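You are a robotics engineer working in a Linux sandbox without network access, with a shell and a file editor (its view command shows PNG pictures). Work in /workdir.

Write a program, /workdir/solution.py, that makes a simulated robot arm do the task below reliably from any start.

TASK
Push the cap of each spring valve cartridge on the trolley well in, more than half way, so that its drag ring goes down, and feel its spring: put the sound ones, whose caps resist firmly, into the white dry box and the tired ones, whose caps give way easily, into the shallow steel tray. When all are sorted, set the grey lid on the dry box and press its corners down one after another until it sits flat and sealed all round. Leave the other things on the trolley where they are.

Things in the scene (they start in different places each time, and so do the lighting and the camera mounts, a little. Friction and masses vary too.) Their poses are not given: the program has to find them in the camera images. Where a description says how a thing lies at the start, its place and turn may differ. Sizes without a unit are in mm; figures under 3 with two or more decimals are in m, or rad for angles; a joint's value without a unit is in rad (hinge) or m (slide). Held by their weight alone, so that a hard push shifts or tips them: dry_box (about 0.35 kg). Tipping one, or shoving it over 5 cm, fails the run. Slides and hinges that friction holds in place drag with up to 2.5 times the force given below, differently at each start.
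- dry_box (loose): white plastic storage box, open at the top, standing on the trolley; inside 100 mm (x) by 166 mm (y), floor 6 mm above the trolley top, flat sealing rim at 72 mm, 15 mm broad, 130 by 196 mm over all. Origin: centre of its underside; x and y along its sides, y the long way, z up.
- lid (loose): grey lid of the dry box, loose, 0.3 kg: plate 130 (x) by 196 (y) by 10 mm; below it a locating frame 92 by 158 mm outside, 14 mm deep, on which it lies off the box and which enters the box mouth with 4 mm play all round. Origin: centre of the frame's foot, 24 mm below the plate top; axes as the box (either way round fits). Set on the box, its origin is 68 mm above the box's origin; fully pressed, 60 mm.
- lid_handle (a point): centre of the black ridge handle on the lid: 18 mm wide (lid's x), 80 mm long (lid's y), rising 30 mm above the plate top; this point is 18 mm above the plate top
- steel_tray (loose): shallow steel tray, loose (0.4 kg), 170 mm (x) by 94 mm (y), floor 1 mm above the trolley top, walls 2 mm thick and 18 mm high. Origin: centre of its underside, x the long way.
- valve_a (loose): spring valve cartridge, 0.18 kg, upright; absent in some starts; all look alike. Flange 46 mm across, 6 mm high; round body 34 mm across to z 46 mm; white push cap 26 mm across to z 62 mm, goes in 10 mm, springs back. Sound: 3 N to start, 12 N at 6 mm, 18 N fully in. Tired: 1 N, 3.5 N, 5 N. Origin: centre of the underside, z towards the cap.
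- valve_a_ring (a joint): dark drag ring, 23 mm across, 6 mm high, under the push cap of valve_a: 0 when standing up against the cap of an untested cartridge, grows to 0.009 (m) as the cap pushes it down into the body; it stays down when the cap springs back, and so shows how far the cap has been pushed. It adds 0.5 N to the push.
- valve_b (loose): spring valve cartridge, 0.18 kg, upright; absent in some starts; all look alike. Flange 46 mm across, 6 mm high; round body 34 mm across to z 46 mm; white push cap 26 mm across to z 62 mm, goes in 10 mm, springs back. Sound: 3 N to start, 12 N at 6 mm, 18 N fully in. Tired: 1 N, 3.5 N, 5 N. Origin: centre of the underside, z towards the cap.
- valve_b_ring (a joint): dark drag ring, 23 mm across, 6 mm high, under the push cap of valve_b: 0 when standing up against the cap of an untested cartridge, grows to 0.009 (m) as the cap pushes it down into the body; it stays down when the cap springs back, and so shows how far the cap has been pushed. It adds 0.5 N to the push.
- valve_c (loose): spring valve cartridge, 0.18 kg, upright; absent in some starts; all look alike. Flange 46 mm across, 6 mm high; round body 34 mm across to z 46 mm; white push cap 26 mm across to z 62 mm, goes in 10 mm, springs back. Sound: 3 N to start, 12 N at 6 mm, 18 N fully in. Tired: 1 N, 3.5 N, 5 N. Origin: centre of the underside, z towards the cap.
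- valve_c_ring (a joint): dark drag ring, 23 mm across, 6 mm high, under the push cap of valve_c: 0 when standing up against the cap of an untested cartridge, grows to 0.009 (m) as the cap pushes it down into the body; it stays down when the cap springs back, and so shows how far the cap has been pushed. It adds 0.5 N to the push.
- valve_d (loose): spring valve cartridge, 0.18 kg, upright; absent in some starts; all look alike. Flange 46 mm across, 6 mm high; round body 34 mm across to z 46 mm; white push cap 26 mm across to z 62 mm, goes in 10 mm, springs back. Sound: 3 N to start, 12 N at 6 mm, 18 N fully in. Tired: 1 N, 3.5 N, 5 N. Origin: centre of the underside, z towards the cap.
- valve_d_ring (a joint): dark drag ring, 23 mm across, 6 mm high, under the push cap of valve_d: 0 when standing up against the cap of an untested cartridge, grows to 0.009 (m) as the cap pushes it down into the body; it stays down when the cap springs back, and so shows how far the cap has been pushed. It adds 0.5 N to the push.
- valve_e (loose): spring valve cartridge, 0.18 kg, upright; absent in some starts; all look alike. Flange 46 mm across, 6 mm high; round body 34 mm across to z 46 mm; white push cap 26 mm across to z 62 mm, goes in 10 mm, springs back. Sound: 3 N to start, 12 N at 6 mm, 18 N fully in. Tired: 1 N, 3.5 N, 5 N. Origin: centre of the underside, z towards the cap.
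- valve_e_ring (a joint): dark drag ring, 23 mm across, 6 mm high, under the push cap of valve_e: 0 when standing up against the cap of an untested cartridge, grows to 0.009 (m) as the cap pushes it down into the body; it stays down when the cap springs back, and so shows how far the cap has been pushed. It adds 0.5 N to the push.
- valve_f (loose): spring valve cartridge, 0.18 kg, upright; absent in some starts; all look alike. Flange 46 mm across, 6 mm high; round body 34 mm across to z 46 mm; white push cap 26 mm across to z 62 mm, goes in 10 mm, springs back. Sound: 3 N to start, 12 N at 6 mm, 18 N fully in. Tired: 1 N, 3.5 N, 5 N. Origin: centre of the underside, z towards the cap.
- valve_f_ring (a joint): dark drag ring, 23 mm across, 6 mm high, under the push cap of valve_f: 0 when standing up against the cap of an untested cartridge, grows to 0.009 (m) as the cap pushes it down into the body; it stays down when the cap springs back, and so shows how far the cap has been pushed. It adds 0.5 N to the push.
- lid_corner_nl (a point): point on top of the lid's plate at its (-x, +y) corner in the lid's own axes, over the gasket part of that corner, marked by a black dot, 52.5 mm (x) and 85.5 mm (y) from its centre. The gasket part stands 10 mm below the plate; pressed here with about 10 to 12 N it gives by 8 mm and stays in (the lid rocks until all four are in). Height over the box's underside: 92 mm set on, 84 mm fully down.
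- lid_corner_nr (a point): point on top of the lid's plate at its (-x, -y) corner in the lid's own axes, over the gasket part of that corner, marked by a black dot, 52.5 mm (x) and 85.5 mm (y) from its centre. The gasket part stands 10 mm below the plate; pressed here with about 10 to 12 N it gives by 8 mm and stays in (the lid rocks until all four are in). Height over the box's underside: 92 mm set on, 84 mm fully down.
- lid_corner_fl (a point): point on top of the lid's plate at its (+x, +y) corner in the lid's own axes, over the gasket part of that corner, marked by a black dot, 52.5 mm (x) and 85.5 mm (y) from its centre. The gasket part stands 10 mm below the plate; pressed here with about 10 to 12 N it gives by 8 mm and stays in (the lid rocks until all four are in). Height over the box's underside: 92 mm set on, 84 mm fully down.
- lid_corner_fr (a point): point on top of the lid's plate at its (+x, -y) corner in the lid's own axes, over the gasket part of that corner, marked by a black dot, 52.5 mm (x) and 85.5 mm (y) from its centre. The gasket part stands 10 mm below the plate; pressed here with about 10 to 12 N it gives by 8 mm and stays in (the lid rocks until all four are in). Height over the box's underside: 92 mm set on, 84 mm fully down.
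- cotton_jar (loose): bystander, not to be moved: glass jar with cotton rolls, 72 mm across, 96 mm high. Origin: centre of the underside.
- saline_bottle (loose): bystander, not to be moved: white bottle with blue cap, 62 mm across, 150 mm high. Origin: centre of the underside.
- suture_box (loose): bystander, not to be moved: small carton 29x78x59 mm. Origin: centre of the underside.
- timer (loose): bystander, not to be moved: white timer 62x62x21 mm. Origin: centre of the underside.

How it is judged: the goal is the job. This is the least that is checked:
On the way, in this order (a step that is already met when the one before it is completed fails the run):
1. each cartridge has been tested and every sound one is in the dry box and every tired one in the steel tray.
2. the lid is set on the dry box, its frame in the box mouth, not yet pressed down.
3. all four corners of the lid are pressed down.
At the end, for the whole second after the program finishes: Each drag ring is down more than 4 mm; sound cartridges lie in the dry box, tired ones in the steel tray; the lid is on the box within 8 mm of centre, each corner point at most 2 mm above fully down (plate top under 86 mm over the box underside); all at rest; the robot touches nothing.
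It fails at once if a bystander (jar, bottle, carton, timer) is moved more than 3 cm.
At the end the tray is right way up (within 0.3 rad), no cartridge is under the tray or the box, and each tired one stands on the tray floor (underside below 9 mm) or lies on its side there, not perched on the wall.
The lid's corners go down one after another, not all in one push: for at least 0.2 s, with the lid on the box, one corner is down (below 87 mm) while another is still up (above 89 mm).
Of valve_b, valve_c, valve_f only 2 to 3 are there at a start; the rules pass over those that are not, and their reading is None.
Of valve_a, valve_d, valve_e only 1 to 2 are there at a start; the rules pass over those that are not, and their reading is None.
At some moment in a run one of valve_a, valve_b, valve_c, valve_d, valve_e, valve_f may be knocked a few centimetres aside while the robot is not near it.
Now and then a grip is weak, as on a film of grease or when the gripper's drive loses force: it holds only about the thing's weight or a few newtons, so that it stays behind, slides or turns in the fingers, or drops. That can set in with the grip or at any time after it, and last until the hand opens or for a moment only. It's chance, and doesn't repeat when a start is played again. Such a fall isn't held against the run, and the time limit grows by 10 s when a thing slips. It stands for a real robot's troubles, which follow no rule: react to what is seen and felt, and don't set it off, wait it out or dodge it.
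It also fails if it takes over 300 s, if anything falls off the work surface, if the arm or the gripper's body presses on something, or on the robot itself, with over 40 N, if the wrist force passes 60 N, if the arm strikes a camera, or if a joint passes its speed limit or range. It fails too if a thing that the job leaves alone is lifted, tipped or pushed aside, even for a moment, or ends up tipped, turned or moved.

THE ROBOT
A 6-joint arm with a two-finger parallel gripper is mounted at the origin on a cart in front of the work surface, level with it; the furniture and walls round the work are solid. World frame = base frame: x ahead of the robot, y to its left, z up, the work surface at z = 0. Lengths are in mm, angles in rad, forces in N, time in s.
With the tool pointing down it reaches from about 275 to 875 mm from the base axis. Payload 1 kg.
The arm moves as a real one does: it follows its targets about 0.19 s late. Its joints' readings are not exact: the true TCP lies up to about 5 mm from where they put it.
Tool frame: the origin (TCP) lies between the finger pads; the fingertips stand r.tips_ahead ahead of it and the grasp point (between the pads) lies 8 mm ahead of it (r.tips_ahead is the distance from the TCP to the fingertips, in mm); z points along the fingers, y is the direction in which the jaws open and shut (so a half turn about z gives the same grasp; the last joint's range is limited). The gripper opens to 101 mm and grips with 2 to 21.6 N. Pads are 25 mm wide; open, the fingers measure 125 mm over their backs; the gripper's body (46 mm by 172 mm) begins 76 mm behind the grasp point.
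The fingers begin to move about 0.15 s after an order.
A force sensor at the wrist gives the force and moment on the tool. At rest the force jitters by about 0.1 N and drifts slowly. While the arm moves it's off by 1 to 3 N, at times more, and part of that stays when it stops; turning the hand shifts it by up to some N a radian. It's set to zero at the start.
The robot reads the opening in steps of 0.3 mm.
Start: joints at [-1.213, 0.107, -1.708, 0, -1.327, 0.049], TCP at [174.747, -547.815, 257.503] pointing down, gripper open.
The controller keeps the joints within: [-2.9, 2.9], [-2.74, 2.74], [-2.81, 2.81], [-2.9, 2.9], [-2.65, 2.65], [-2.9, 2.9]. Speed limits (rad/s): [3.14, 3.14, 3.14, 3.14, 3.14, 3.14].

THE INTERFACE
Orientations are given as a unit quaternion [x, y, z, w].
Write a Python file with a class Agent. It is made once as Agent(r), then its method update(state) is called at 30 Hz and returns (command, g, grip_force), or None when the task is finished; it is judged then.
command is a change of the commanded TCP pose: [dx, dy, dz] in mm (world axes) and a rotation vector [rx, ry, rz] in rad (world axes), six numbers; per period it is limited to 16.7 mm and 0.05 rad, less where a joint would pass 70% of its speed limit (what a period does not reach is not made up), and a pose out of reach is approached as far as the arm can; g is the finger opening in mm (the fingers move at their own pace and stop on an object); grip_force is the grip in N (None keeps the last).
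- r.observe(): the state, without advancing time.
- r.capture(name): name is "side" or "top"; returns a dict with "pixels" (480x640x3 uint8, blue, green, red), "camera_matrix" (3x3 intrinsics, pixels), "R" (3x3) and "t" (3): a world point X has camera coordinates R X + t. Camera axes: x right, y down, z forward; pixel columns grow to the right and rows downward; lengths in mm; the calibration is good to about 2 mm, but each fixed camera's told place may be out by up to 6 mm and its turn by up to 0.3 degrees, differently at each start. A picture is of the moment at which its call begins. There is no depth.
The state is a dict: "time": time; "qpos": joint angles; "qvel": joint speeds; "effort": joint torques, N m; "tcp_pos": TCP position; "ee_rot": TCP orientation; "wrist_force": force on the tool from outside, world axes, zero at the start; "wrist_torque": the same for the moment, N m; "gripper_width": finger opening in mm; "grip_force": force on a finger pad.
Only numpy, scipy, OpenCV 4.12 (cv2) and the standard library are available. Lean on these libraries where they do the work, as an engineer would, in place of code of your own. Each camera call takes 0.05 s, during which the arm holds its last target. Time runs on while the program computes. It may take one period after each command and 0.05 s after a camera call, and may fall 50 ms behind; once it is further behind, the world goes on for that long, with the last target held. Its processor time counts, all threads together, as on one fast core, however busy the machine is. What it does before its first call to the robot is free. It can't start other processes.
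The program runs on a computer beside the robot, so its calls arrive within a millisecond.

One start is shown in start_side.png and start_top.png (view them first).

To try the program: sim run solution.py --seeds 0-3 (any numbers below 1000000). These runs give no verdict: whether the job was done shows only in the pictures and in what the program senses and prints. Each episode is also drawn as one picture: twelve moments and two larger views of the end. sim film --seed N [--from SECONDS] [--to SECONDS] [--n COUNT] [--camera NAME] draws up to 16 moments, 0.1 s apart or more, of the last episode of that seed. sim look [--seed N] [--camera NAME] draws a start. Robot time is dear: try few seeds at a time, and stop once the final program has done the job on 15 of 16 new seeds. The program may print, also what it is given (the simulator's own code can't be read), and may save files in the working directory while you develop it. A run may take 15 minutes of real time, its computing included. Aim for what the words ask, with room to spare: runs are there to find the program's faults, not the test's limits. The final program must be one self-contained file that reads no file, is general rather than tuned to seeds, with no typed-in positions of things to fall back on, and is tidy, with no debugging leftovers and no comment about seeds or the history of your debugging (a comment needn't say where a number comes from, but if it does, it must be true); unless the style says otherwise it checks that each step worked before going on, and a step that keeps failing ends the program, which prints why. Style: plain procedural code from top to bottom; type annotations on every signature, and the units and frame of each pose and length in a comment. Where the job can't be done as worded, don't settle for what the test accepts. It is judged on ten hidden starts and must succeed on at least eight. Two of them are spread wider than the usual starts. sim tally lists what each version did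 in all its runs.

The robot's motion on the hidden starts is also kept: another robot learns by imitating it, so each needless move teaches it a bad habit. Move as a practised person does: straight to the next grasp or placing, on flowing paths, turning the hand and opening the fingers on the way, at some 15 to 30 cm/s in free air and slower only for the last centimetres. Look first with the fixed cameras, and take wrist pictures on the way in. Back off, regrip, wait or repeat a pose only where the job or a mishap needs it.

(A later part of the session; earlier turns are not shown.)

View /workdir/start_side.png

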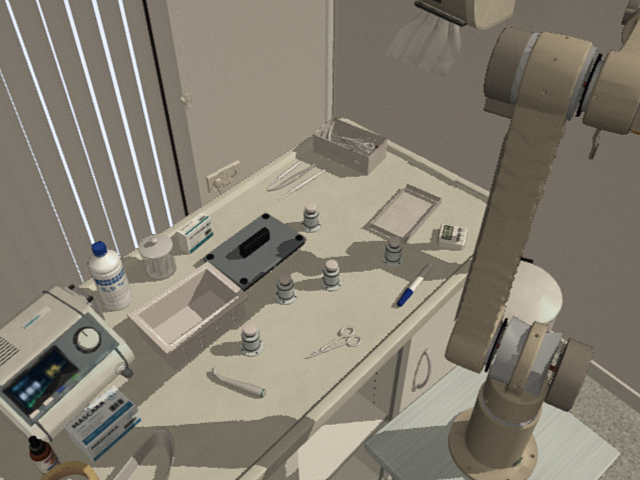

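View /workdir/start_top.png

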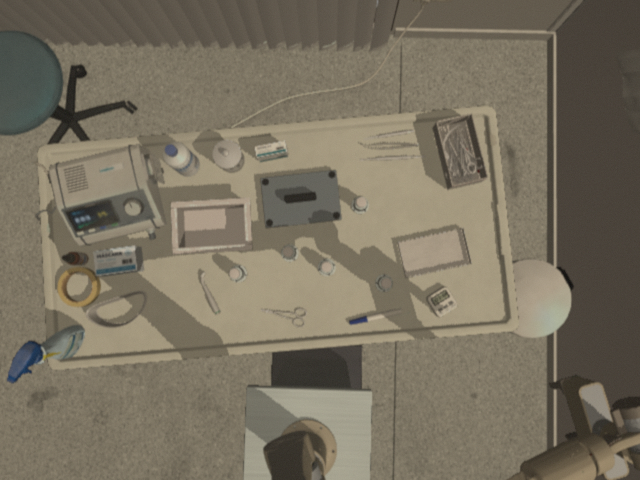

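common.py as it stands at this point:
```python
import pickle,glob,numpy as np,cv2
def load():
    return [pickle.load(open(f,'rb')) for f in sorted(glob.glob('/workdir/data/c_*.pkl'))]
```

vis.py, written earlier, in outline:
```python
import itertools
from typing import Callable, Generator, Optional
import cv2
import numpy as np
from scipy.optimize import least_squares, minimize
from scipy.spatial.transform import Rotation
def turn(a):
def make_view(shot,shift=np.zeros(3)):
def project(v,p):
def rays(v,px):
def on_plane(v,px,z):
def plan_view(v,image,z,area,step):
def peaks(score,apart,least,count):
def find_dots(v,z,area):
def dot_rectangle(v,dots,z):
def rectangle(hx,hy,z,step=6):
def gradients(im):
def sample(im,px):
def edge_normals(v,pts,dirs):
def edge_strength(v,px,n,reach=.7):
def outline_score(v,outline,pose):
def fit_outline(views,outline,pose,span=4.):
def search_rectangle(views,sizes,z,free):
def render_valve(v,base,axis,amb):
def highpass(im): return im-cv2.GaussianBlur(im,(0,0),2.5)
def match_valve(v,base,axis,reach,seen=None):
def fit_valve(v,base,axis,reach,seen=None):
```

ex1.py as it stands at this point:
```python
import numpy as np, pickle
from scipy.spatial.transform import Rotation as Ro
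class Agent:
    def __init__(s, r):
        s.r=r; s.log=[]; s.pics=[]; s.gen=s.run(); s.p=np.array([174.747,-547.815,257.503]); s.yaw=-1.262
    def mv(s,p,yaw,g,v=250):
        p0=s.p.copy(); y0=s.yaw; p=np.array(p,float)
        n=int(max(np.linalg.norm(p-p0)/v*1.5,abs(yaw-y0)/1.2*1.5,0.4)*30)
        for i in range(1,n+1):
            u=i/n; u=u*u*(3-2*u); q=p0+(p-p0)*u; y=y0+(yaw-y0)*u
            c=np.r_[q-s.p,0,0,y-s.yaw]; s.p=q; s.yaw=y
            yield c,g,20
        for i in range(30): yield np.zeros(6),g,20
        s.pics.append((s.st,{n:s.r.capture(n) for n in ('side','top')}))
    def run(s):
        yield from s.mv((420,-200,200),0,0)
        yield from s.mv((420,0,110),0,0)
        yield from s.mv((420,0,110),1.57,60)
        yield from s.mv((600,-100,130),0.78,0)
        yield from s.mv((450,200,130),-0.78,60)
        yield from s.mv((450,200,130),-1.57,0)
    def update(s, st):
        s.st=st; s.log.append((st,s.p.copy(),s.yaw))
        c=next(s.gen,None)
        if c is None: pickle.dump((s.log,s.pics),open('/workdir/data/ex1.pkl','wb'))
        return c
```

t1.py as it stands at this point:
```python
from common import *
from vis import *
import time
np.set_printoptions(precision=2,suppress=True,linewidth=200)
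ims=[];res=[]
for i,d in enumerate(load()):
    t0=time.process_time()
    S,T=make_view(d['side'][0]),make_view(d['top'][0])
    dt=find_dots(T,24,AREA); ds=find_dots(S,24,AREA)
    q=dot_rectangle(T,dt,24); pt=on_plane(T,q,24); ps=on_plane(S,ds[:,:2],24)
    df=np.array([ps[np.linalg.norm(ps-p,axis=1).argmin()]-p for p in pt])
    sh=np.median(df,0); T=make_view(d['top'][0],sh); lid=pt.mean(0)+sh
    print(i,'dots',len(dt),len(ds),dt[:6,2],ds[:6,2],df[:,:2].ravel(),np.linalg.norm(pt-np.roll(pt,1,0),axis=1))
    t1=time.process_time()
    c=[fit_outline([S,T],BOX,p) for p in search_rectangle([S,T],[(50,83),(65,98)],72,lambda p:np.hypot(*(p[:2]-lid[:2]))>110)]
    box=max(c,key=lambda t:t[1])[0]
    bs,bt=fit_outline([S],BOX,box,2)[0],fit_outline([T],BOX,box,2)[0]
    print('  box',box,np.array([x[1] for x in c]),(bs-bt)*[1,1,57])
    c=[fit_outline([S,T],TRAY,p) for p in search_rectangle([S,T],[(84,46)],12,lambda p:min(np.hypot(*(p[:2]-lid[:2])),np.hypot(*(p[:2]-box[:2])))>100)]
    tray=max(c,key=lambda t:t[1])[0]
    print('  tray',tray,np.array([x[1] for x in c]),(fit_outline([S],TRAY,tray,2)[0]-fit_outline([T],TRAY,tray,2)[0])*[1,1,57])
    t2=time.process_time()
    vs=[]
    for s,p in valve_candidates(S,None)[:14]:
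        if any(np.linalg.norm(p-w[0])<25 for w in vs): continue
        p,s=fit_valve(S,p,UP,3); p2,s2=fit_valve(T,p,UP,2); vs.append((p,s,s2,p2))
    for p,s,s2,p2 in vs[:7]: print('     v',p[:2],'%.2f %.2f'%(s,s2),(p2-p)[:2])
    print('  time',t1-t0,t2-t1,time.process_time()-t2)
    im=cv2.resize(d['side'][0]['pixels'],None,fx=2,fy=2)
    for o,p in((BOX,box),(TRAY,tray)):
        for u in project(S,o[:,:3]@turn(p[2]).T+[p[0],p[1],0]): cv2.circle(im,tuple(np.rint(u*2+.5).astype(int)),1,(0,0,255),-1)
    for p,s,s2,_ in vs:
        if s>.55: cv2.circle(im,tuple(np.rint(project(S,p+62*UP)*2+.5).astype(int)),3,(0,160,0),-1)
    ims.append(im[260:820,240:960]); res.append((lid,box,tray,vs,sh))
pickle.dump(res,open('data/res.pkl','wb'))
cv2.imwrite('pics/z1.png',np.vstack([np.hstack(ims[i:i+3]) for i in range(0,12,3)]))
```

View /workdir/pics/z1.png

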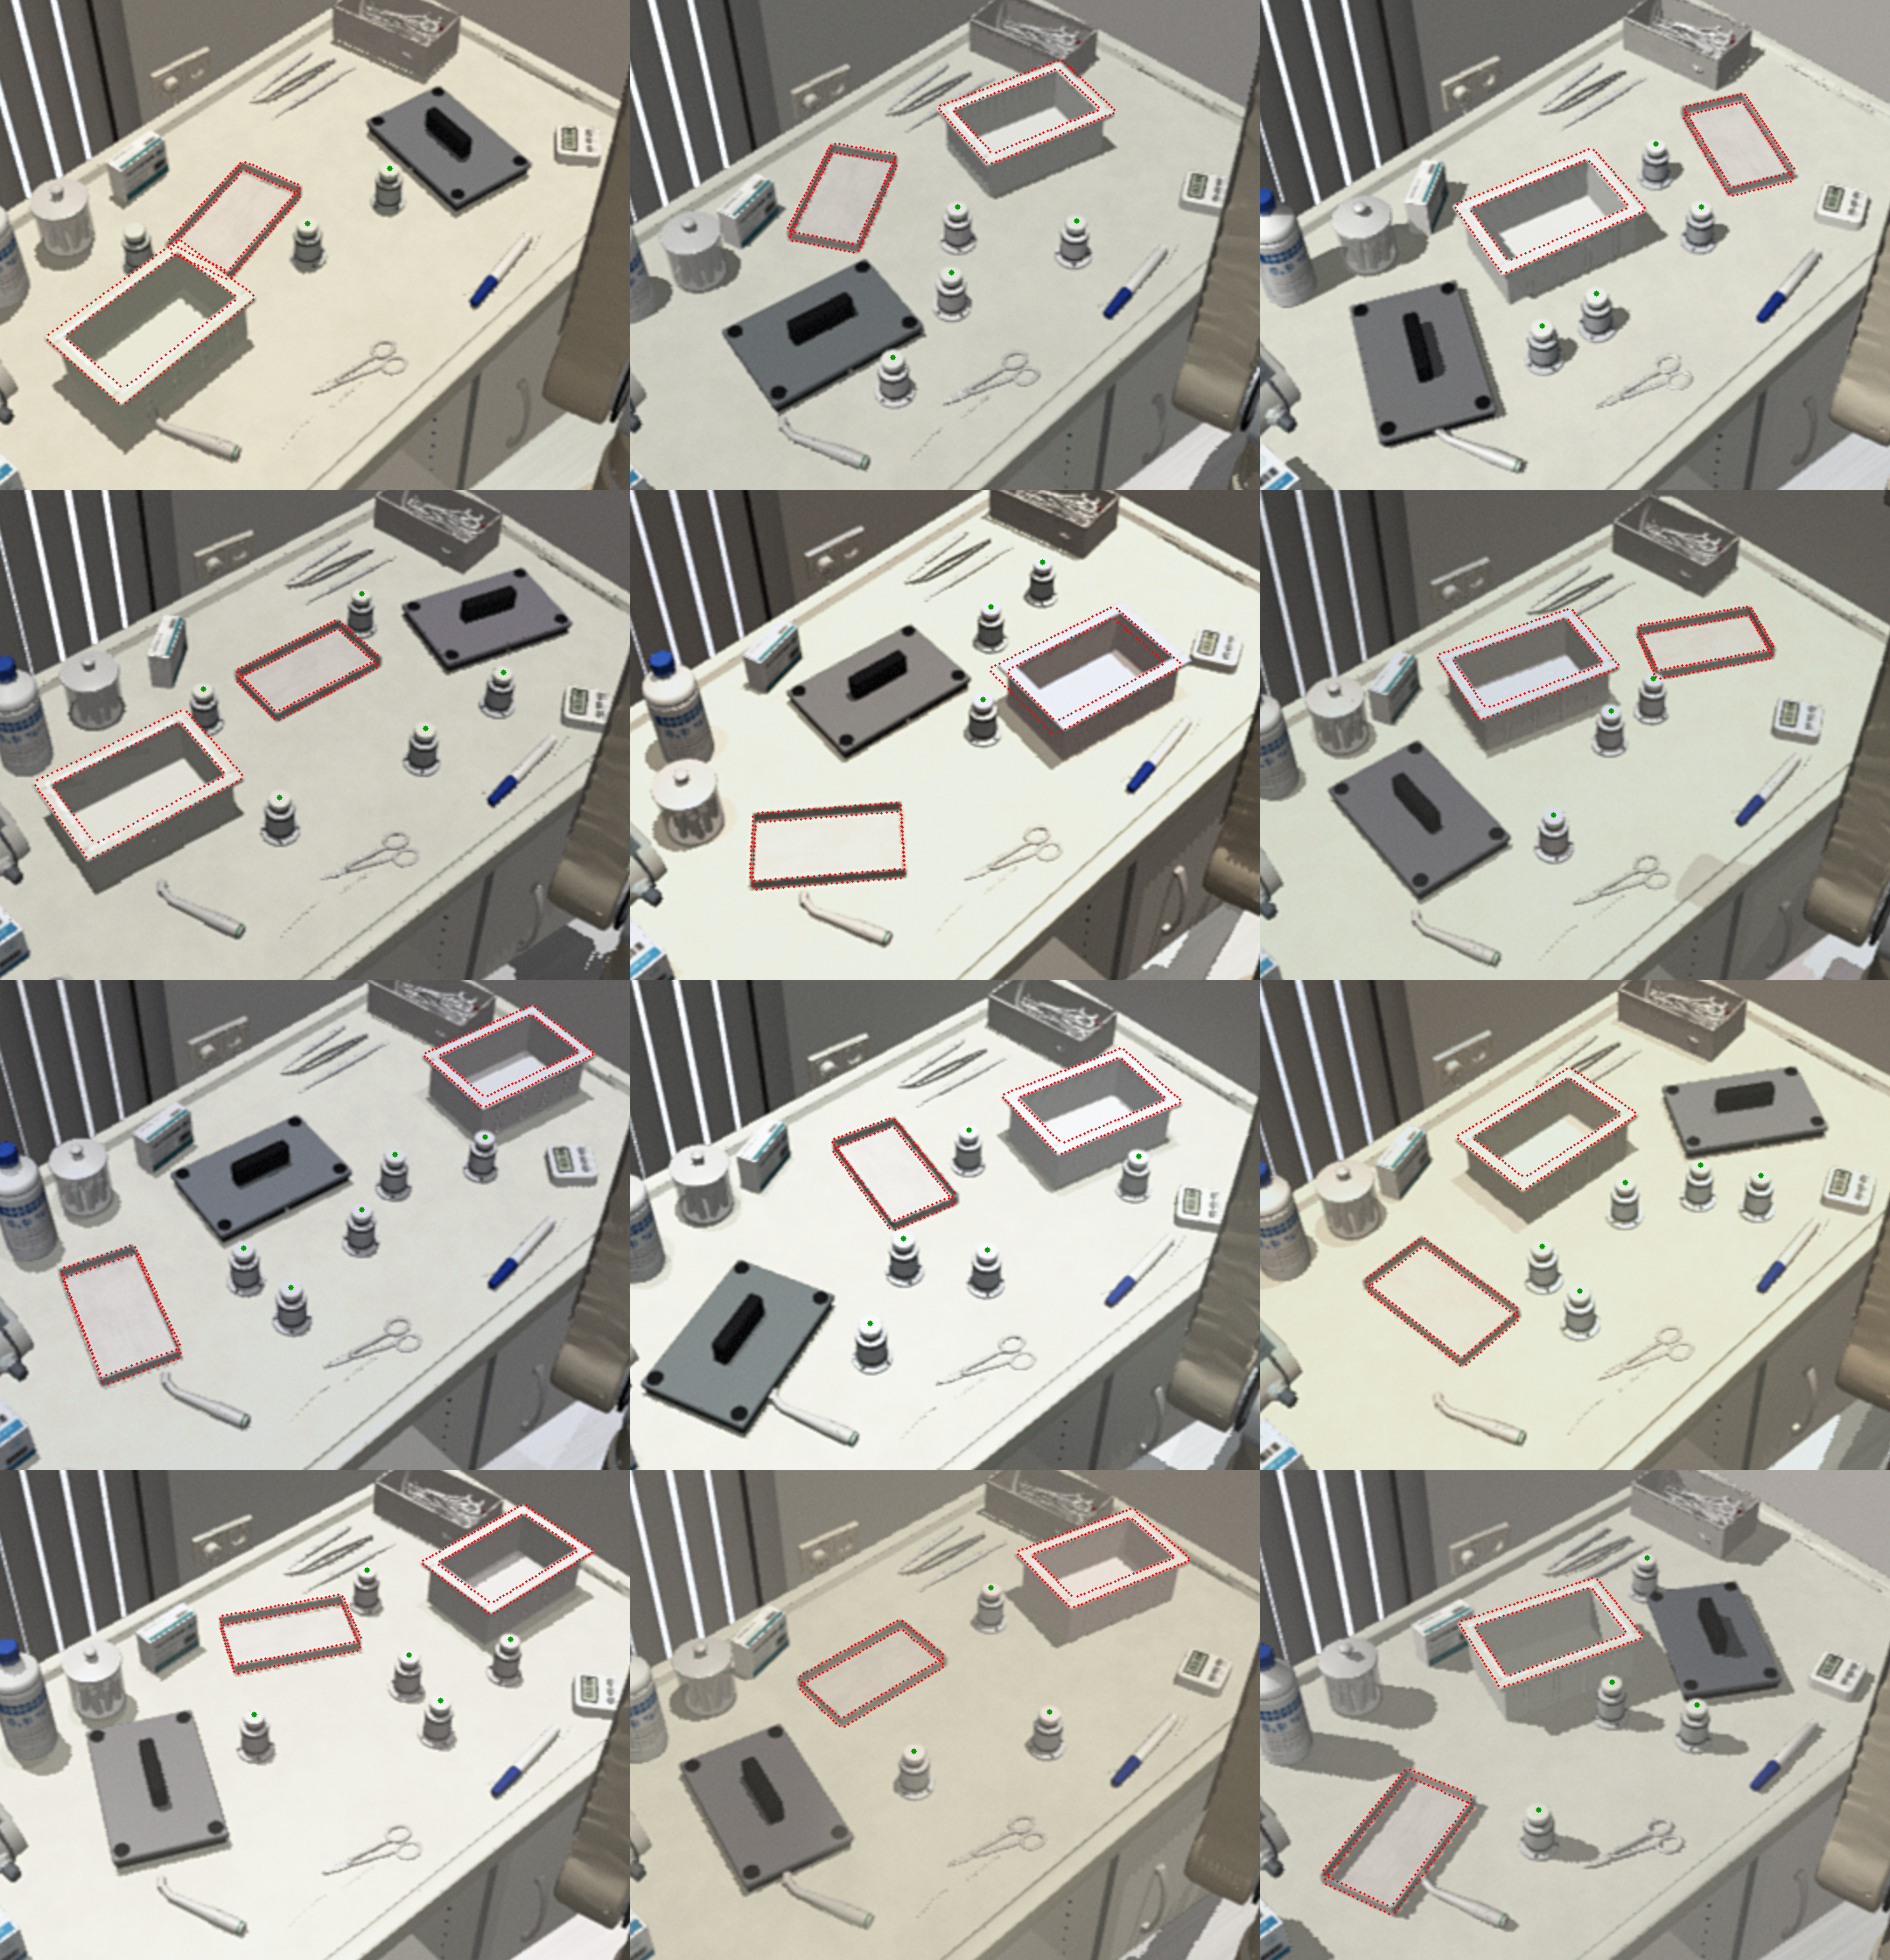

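```bash
cd /workdir; cat > t2.py <<'E'
from common import *
from vis import *
np.set_printoptions(precision=2,suppress=True,linewidth=200)
log,pics=pickle.load(open('data/ex1.pkl','rb'))
def model(v,st,q):
    t0,t1,w0,zb,bx,by,rc,zt=q
    R=Rotation.from_quat(st['ee_rot']).as_matrix(); g=st['gripper_width']/2
    a=np.linspace(0,np.pi/2,5)
    body=[[sx*(bx-rc+rc*np.cos(t)),sy*(by-rc+rc*np.sin(t)),z] for t in a for sx in(1,-1) for sy in(1,-1) for z in(-zb,-zt)]
    sol=[body]+[[[sx*w,s*(g+y),z] for sx in(1,-1) for y,z,w in((0,19,w0),(t0,19,w0),(0,-3,12.5),(t1,-3,12.5))] for s in(1,-1)]
    hulls=[cv2.convexHull(project(v,np.array(s)@R.T+st['tcp_pos']).astype(np.float32))[:,0] for s in sol]
    out=[]
    for i,h in enumerate(hulls):
        for a,b in zip(h,np.roll(h,-1,0)):
            L=np.linalg.norm(b-a); n=np.array([b[1]-a[1],a[0]-b[0]])/L
            if n[1]<-.45: continue
            k=int(np.ceil(L/(1 if i else 3)))
            for s in (np.arange(k)+.5)/k:
                p=a+s*(b-a)
                if all(cv2.pointPolygonTest(o,tuple(map(float,p)),True)<-(2 if j==0 else .3) for j,o in enumerate(hulls) if j!=i): out.append(np.r_[p,n,L/k*(3 if i else 1),i])
    return np.array(out)
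def fit(v,m,c=np.zeros(2),R=9,st=1):
    g=np.arange(-R,R+1)*st; sh=np.dstack(np.meshgrid(g,g)).reshape(-1,1,2)+c
    s=edge_strength(v,m[:,:2]+sh,m[:,2:4])@m[:,4]/m[:,4].sum()
    return sh[s.argmax(),0],s.max()
V=[make_view(c['side']) for st,c in pics]
q=np.array([6,12,12.5,72,23,86,10,145.])
def run(q,c):
    o=[]
    for v,(st,_),cc in zip(V,pics,c):
        m=model(v,st,q); o.append(fit(v,m,cc,6,.2))
    return o
c=[fit(v,model(v,st,q))[0] for v,(st,_) in zip(V,pics)]
for it in range(3):
  for k,rg in enumerate([3,3,2,8,3,4,5,8]):
    xs=q[k]+np.linspace(-rg,rg,13)/(it+1); sc=[]
    for x in xs:
        qq=q.copy(); qq[k]=x; sc.append(np.mean([s for _,s in run(qq,c)]))
    q[k]=xs[np.argmax(sc)]; c=[x for x,_ in run(q,c)]
  print(q,max(sc),np.array(c).ravel())
o=[]
for v,(st,_),cc in zip(V,pics,c):
    m=model(v,st,q); u=project(v,st['tcp_pos']+60*UP).astype(int)-60
    print(cc,fit(v,m[m[:,5]>0],cc,8,.2),fit(v,m[m[:,5]==0],cc,8,.2))
    im=cv2.resize(v['shot']['pixels'][u[1]:u[1]+120,u[0]:u[0]+120],None,fx=5,fy=5,interpolation=cv2.INTER_CUBIC)
    for p in m: cv2.circle(im,tuple(np.rint((p[:2]+cc-u)*5+2).astype(int)),1,(0,0,255),-1)
    o.append(im)
cv2.imwrite('pics/z2.png',np.vstack([np.hstack(o[:3]),np.hstack(o[3:])]))
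# box edge residuals
res=pickle.load(open('data/res.pkl','rb'))
for i,(d,(lid,box,tray,vs,sh)) in enumerate(zip(load(),res)):
  for v in (make_view(d['side'][0]),make_view(d['top'][0],sh)):
    b=fit_outline([v],BOX,box,2)[0]; b[2]=(b[2]+1.57)%np.pi-1.57; R=turn(b[2]); s=''
    for hx,hy in((50,83),(65,98)):
      r=rectangle(hx,hy,72,2)
      for dr in ([-1,0],[1,0],[0,1],[0,-1]):
        e=r[r[:,3:5]@dr>.5]; out=np.array([dr[1],-dr[0],0]); offs=np.arange(-5,5.1,.2)
        sc=[edge_strength(v,*edge_normals(v,(e[:,:3]+o*out)@R.T+[b[0],b[1],0],e[:,3:]@R.T)).mean() for o in offs]
        s+=' %5.1f(%.1f)'%(offs[np.argmax(sc)],max(sc))
    print(i,s)
E
OMP_NUM_THREADS=1 python3 t2.py
```

View /workdir/pics/z2.png

```text
[  7.5    9.    13.17  76.    21.    85.33  10.83 139.67] 0.7366117171813601 [2.4 1.2 2.6 0.8 2.6 0.8 2.4 1.4 3.4 0.2 3.4 0.2]
[  7.25   7.5   12.17  76.    21.25  85.    10.83 139.67] 0.744617053534622 [2.4 1.2 2.6 0.8 2.8 0.8 2.4 1.6 3.4 0.2 3.6 0.2]
[  7.42   7.17  12.39  76.    21.25  85.    10.83 139.22] 0.7451168582252409 [2.4 1.2 2.6 0.8 2.8 0.8 2.4 1.4 3.4 0.2 3.6 0.2]
[2.4 1.2] (array([2.4, 1. ]), np.float64(0.8707981436930664)) (array([2.4, 1.2]), np.float64(0.6435803292593663))
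[2.6 0.8] (array([2.8, 0.6]), np.float64(0.8815107706987858)) (array([2.4, 0.8]), np.float64(0.6645629509003688))
[2.8 0.8] (array([2.8, 0.6]), np.float64(0.8753556944795133)) (array([2.8, 1. ]), np.float64(0.737912844741001))
[2.4 1.4] (array([2.8, 1.2]), np.float64(0.8756663038766904)) (array([2.2, 1.6]), np.float64(0.6681848462492653))
[3.4 0.2] (array([ 3.4, -0.6]), np.float64(0.7201455992904778)) (array([3.4, 0.2]), np.float64(0.6987150276922186))
[3.6 0.2] (array([3.8, 0.2]), np.float64(0.8441501400254657)) (array([3.6, 0.2]), np.float64(0.6721894032289415))
0    0.6(0.6)   0.0(0.9)   0.4(0.9)  -0.4(0.6)  -0.8(0.8)  -1.0(0.5)  -0.6(0.6)  -0.6(0.9)
0   -0.6(0.8)   0.4(0.7)   0.0(0.8)   0.0(0.4)  -1.8(0.4)  -1.2(0.6)  -0.8(0.4)  -0.6(0.7)
1   -1.0(0.7)  -1.0(0.8)  -0.6(0.9)  -0.8(0.4)  -0.8(0.8)  -2.2(0.7)  -1.4(0.7)  -0.6(0.9)
1   -0.4(0.8)   0.2(0.8)   0.0(0.8)   0.4(0.3)  -1.0(0.6)  -1.2(0.5)  -0.6(0.5)  -0.4(0.8)
2   -1.8(0.9)   0.0(0.8)   0.6(0.9)  -0.2(0.4)  -0.6(0.8)  -1.0(0.6)   0.0(0.6)   0.0(0.9)
2    0.6(0.8)   0.8(0.4)  -0.6(0.8)   0.4(0.3)   0.2(0.5)  -1.0(0.8)  -1.4(0.5)  -1.2(0.7)
3    0.6(0.6)   0.4(0.9)   0.8(0.9)   0.4(0.4)  -0.6(0.8)  -0.2(0.6)  -0.2(0.6)  -0.2(0.9)
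3    0.6(0.8)   0.6(0.4)  -0.6(0.8)   2.8(0.4)  -0.2(0.5)  -0.8(0.8)  -1.4(0.5)  -0.4(0.6)
4    0.4(0.9)   5.0(0.2)   0.6(0.8)  -2.6(0.3)  -5.0(0.2)  -0.6(0.8)   0.0(0.4)   0.0(0.9)
4    1.4(0.7)   2.8(0.8)   1.2(0.7)  -0.4(0.5)  -0.6(0.7)  -2.6(0.7)  -1.2(0.4)  -2.6(0.3)
5   -0.6(0.6)  -1.0(0.9)   0.2(0.9)  -0.6(0.2)  -0.8(0.8)  -2.4(0.5)  -1.4(0.5)  -0.6(0.9)
5    1.0(0.8)  -0.8(0.7)   0.0(0.8)  -2.2(0.1)  -0.4(0.3)  -3.6(0.5)  -1.4(0.3)  -1.8(0.7)
6   -0.4(0.6)   0.0(0.9)   0.2(0.9)   0.0(0.4)   0.8(0.9)  -0.4(0.9)   0.2(0.8)   0.6(0.9)
6    0.0(0.2)  -0.6(0.8)  -0.2(0.7)   0.0(0.1)   0.0(0.7)   5.0(0.4)  -2.0(0.2)  -0.8(0.6)
7   -1.6(0.5)  -0.6(0.9)  -0.2(0.9)  -1.6(0.3)   0.4(0.9)  -0.6(0.4)   0.4(0.6)   0.6(0.9)
7   -1.0(0.1)  -0.2(0.8)  -0.6(0.8)   0.2(0.1)  -0.6(0.8)  -0.8(0.4)  -1.2(0.4)  -1.0(0.6)
8   -0.6(0.5)   0.8(0.9)   0.4(0.9)  -1.2(0.4)   0.0(0.9)  -0.2(0.5)  -0.8(0.4)   0.2(0.9)
8   -0.2(0.8)   0.6(0.8)   0.0(0.8)  -1.4(0.1)  -1.4(0.6)  -1.0(0.6)  -1.2(0.4)  -0.8(0.8)
9   -2.2(0.6)  -1.8(0.9)  -0.8(0.9)  -1.4(0.4)  -0.8(0.9)  -2.0(0.9)  -1.0(0.7)  -0.8(0.9)
9   -0.8(0.8)  -3.2(0.7)  -0.4(0.8)   1.6(0.1)  -5.0(0.6)   0.2(0.7)  -0.2(0.5)  -0.4(0.7)
10   -1.0(0.6)  -0.4(0.9)  -0.2(0.8)  -0.6(0.5)  -0.8(0.8)  -1.0(0.7)  -0.6(0.8)   0.0(0.8)
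10   -0.6(0.2)  -0.4(0.8)  -0.8(0.8)  -1.4(0.2)  -1.0(0.8)  -0.8(0.5)  -1.6(0.5)  -1.0(0.7)
11   -1.0(0.8)   1.0(0.7)   0.8(0.8)  -0.8(0.8)   0.2(0.8)  -0.4(0.6)  -0.8(0.6)   0.0(0.8)
11   -0.4(0.8)   0.6(0.7)  -0.6(0.8)   0.0(0.3)  -0.8(0.5)  -1.2(0.7)  -0.8(0.5)  -0.8(0.7)
```

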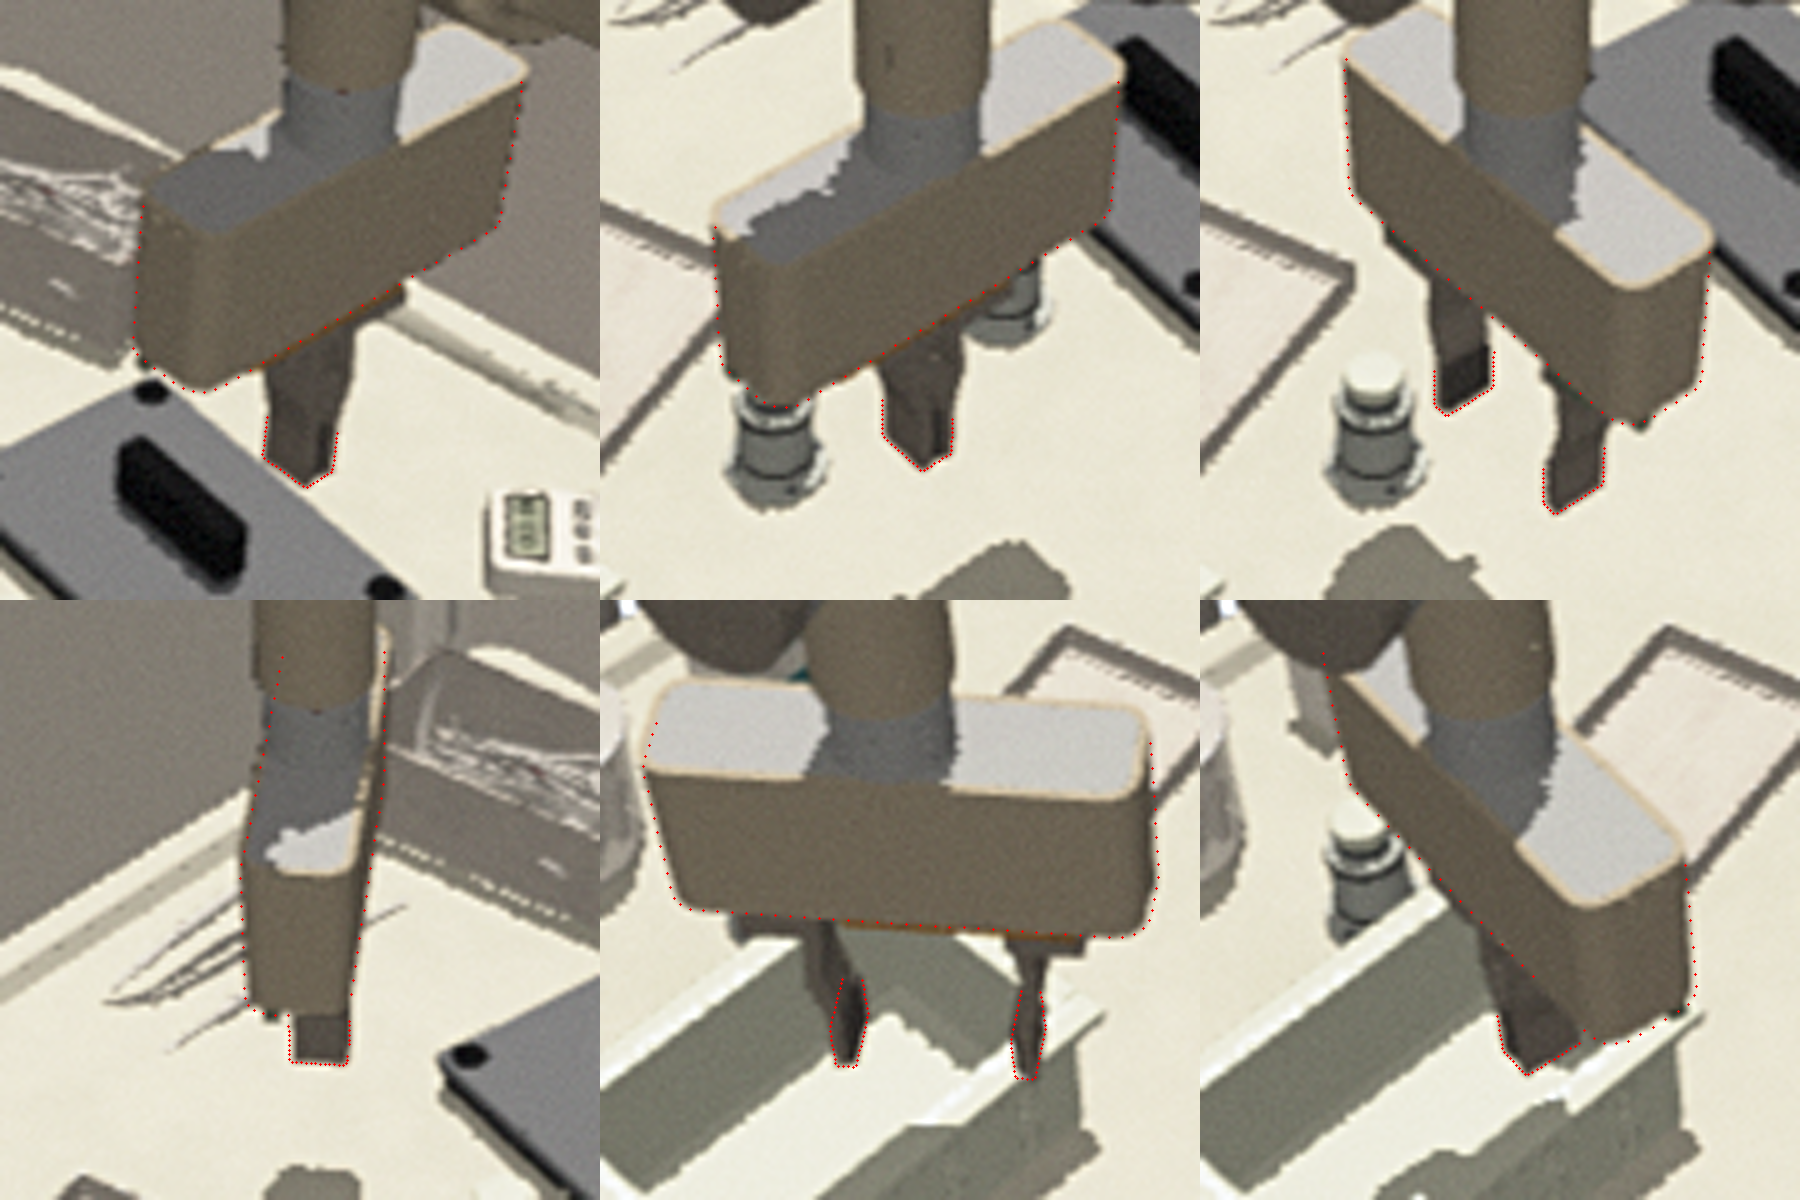

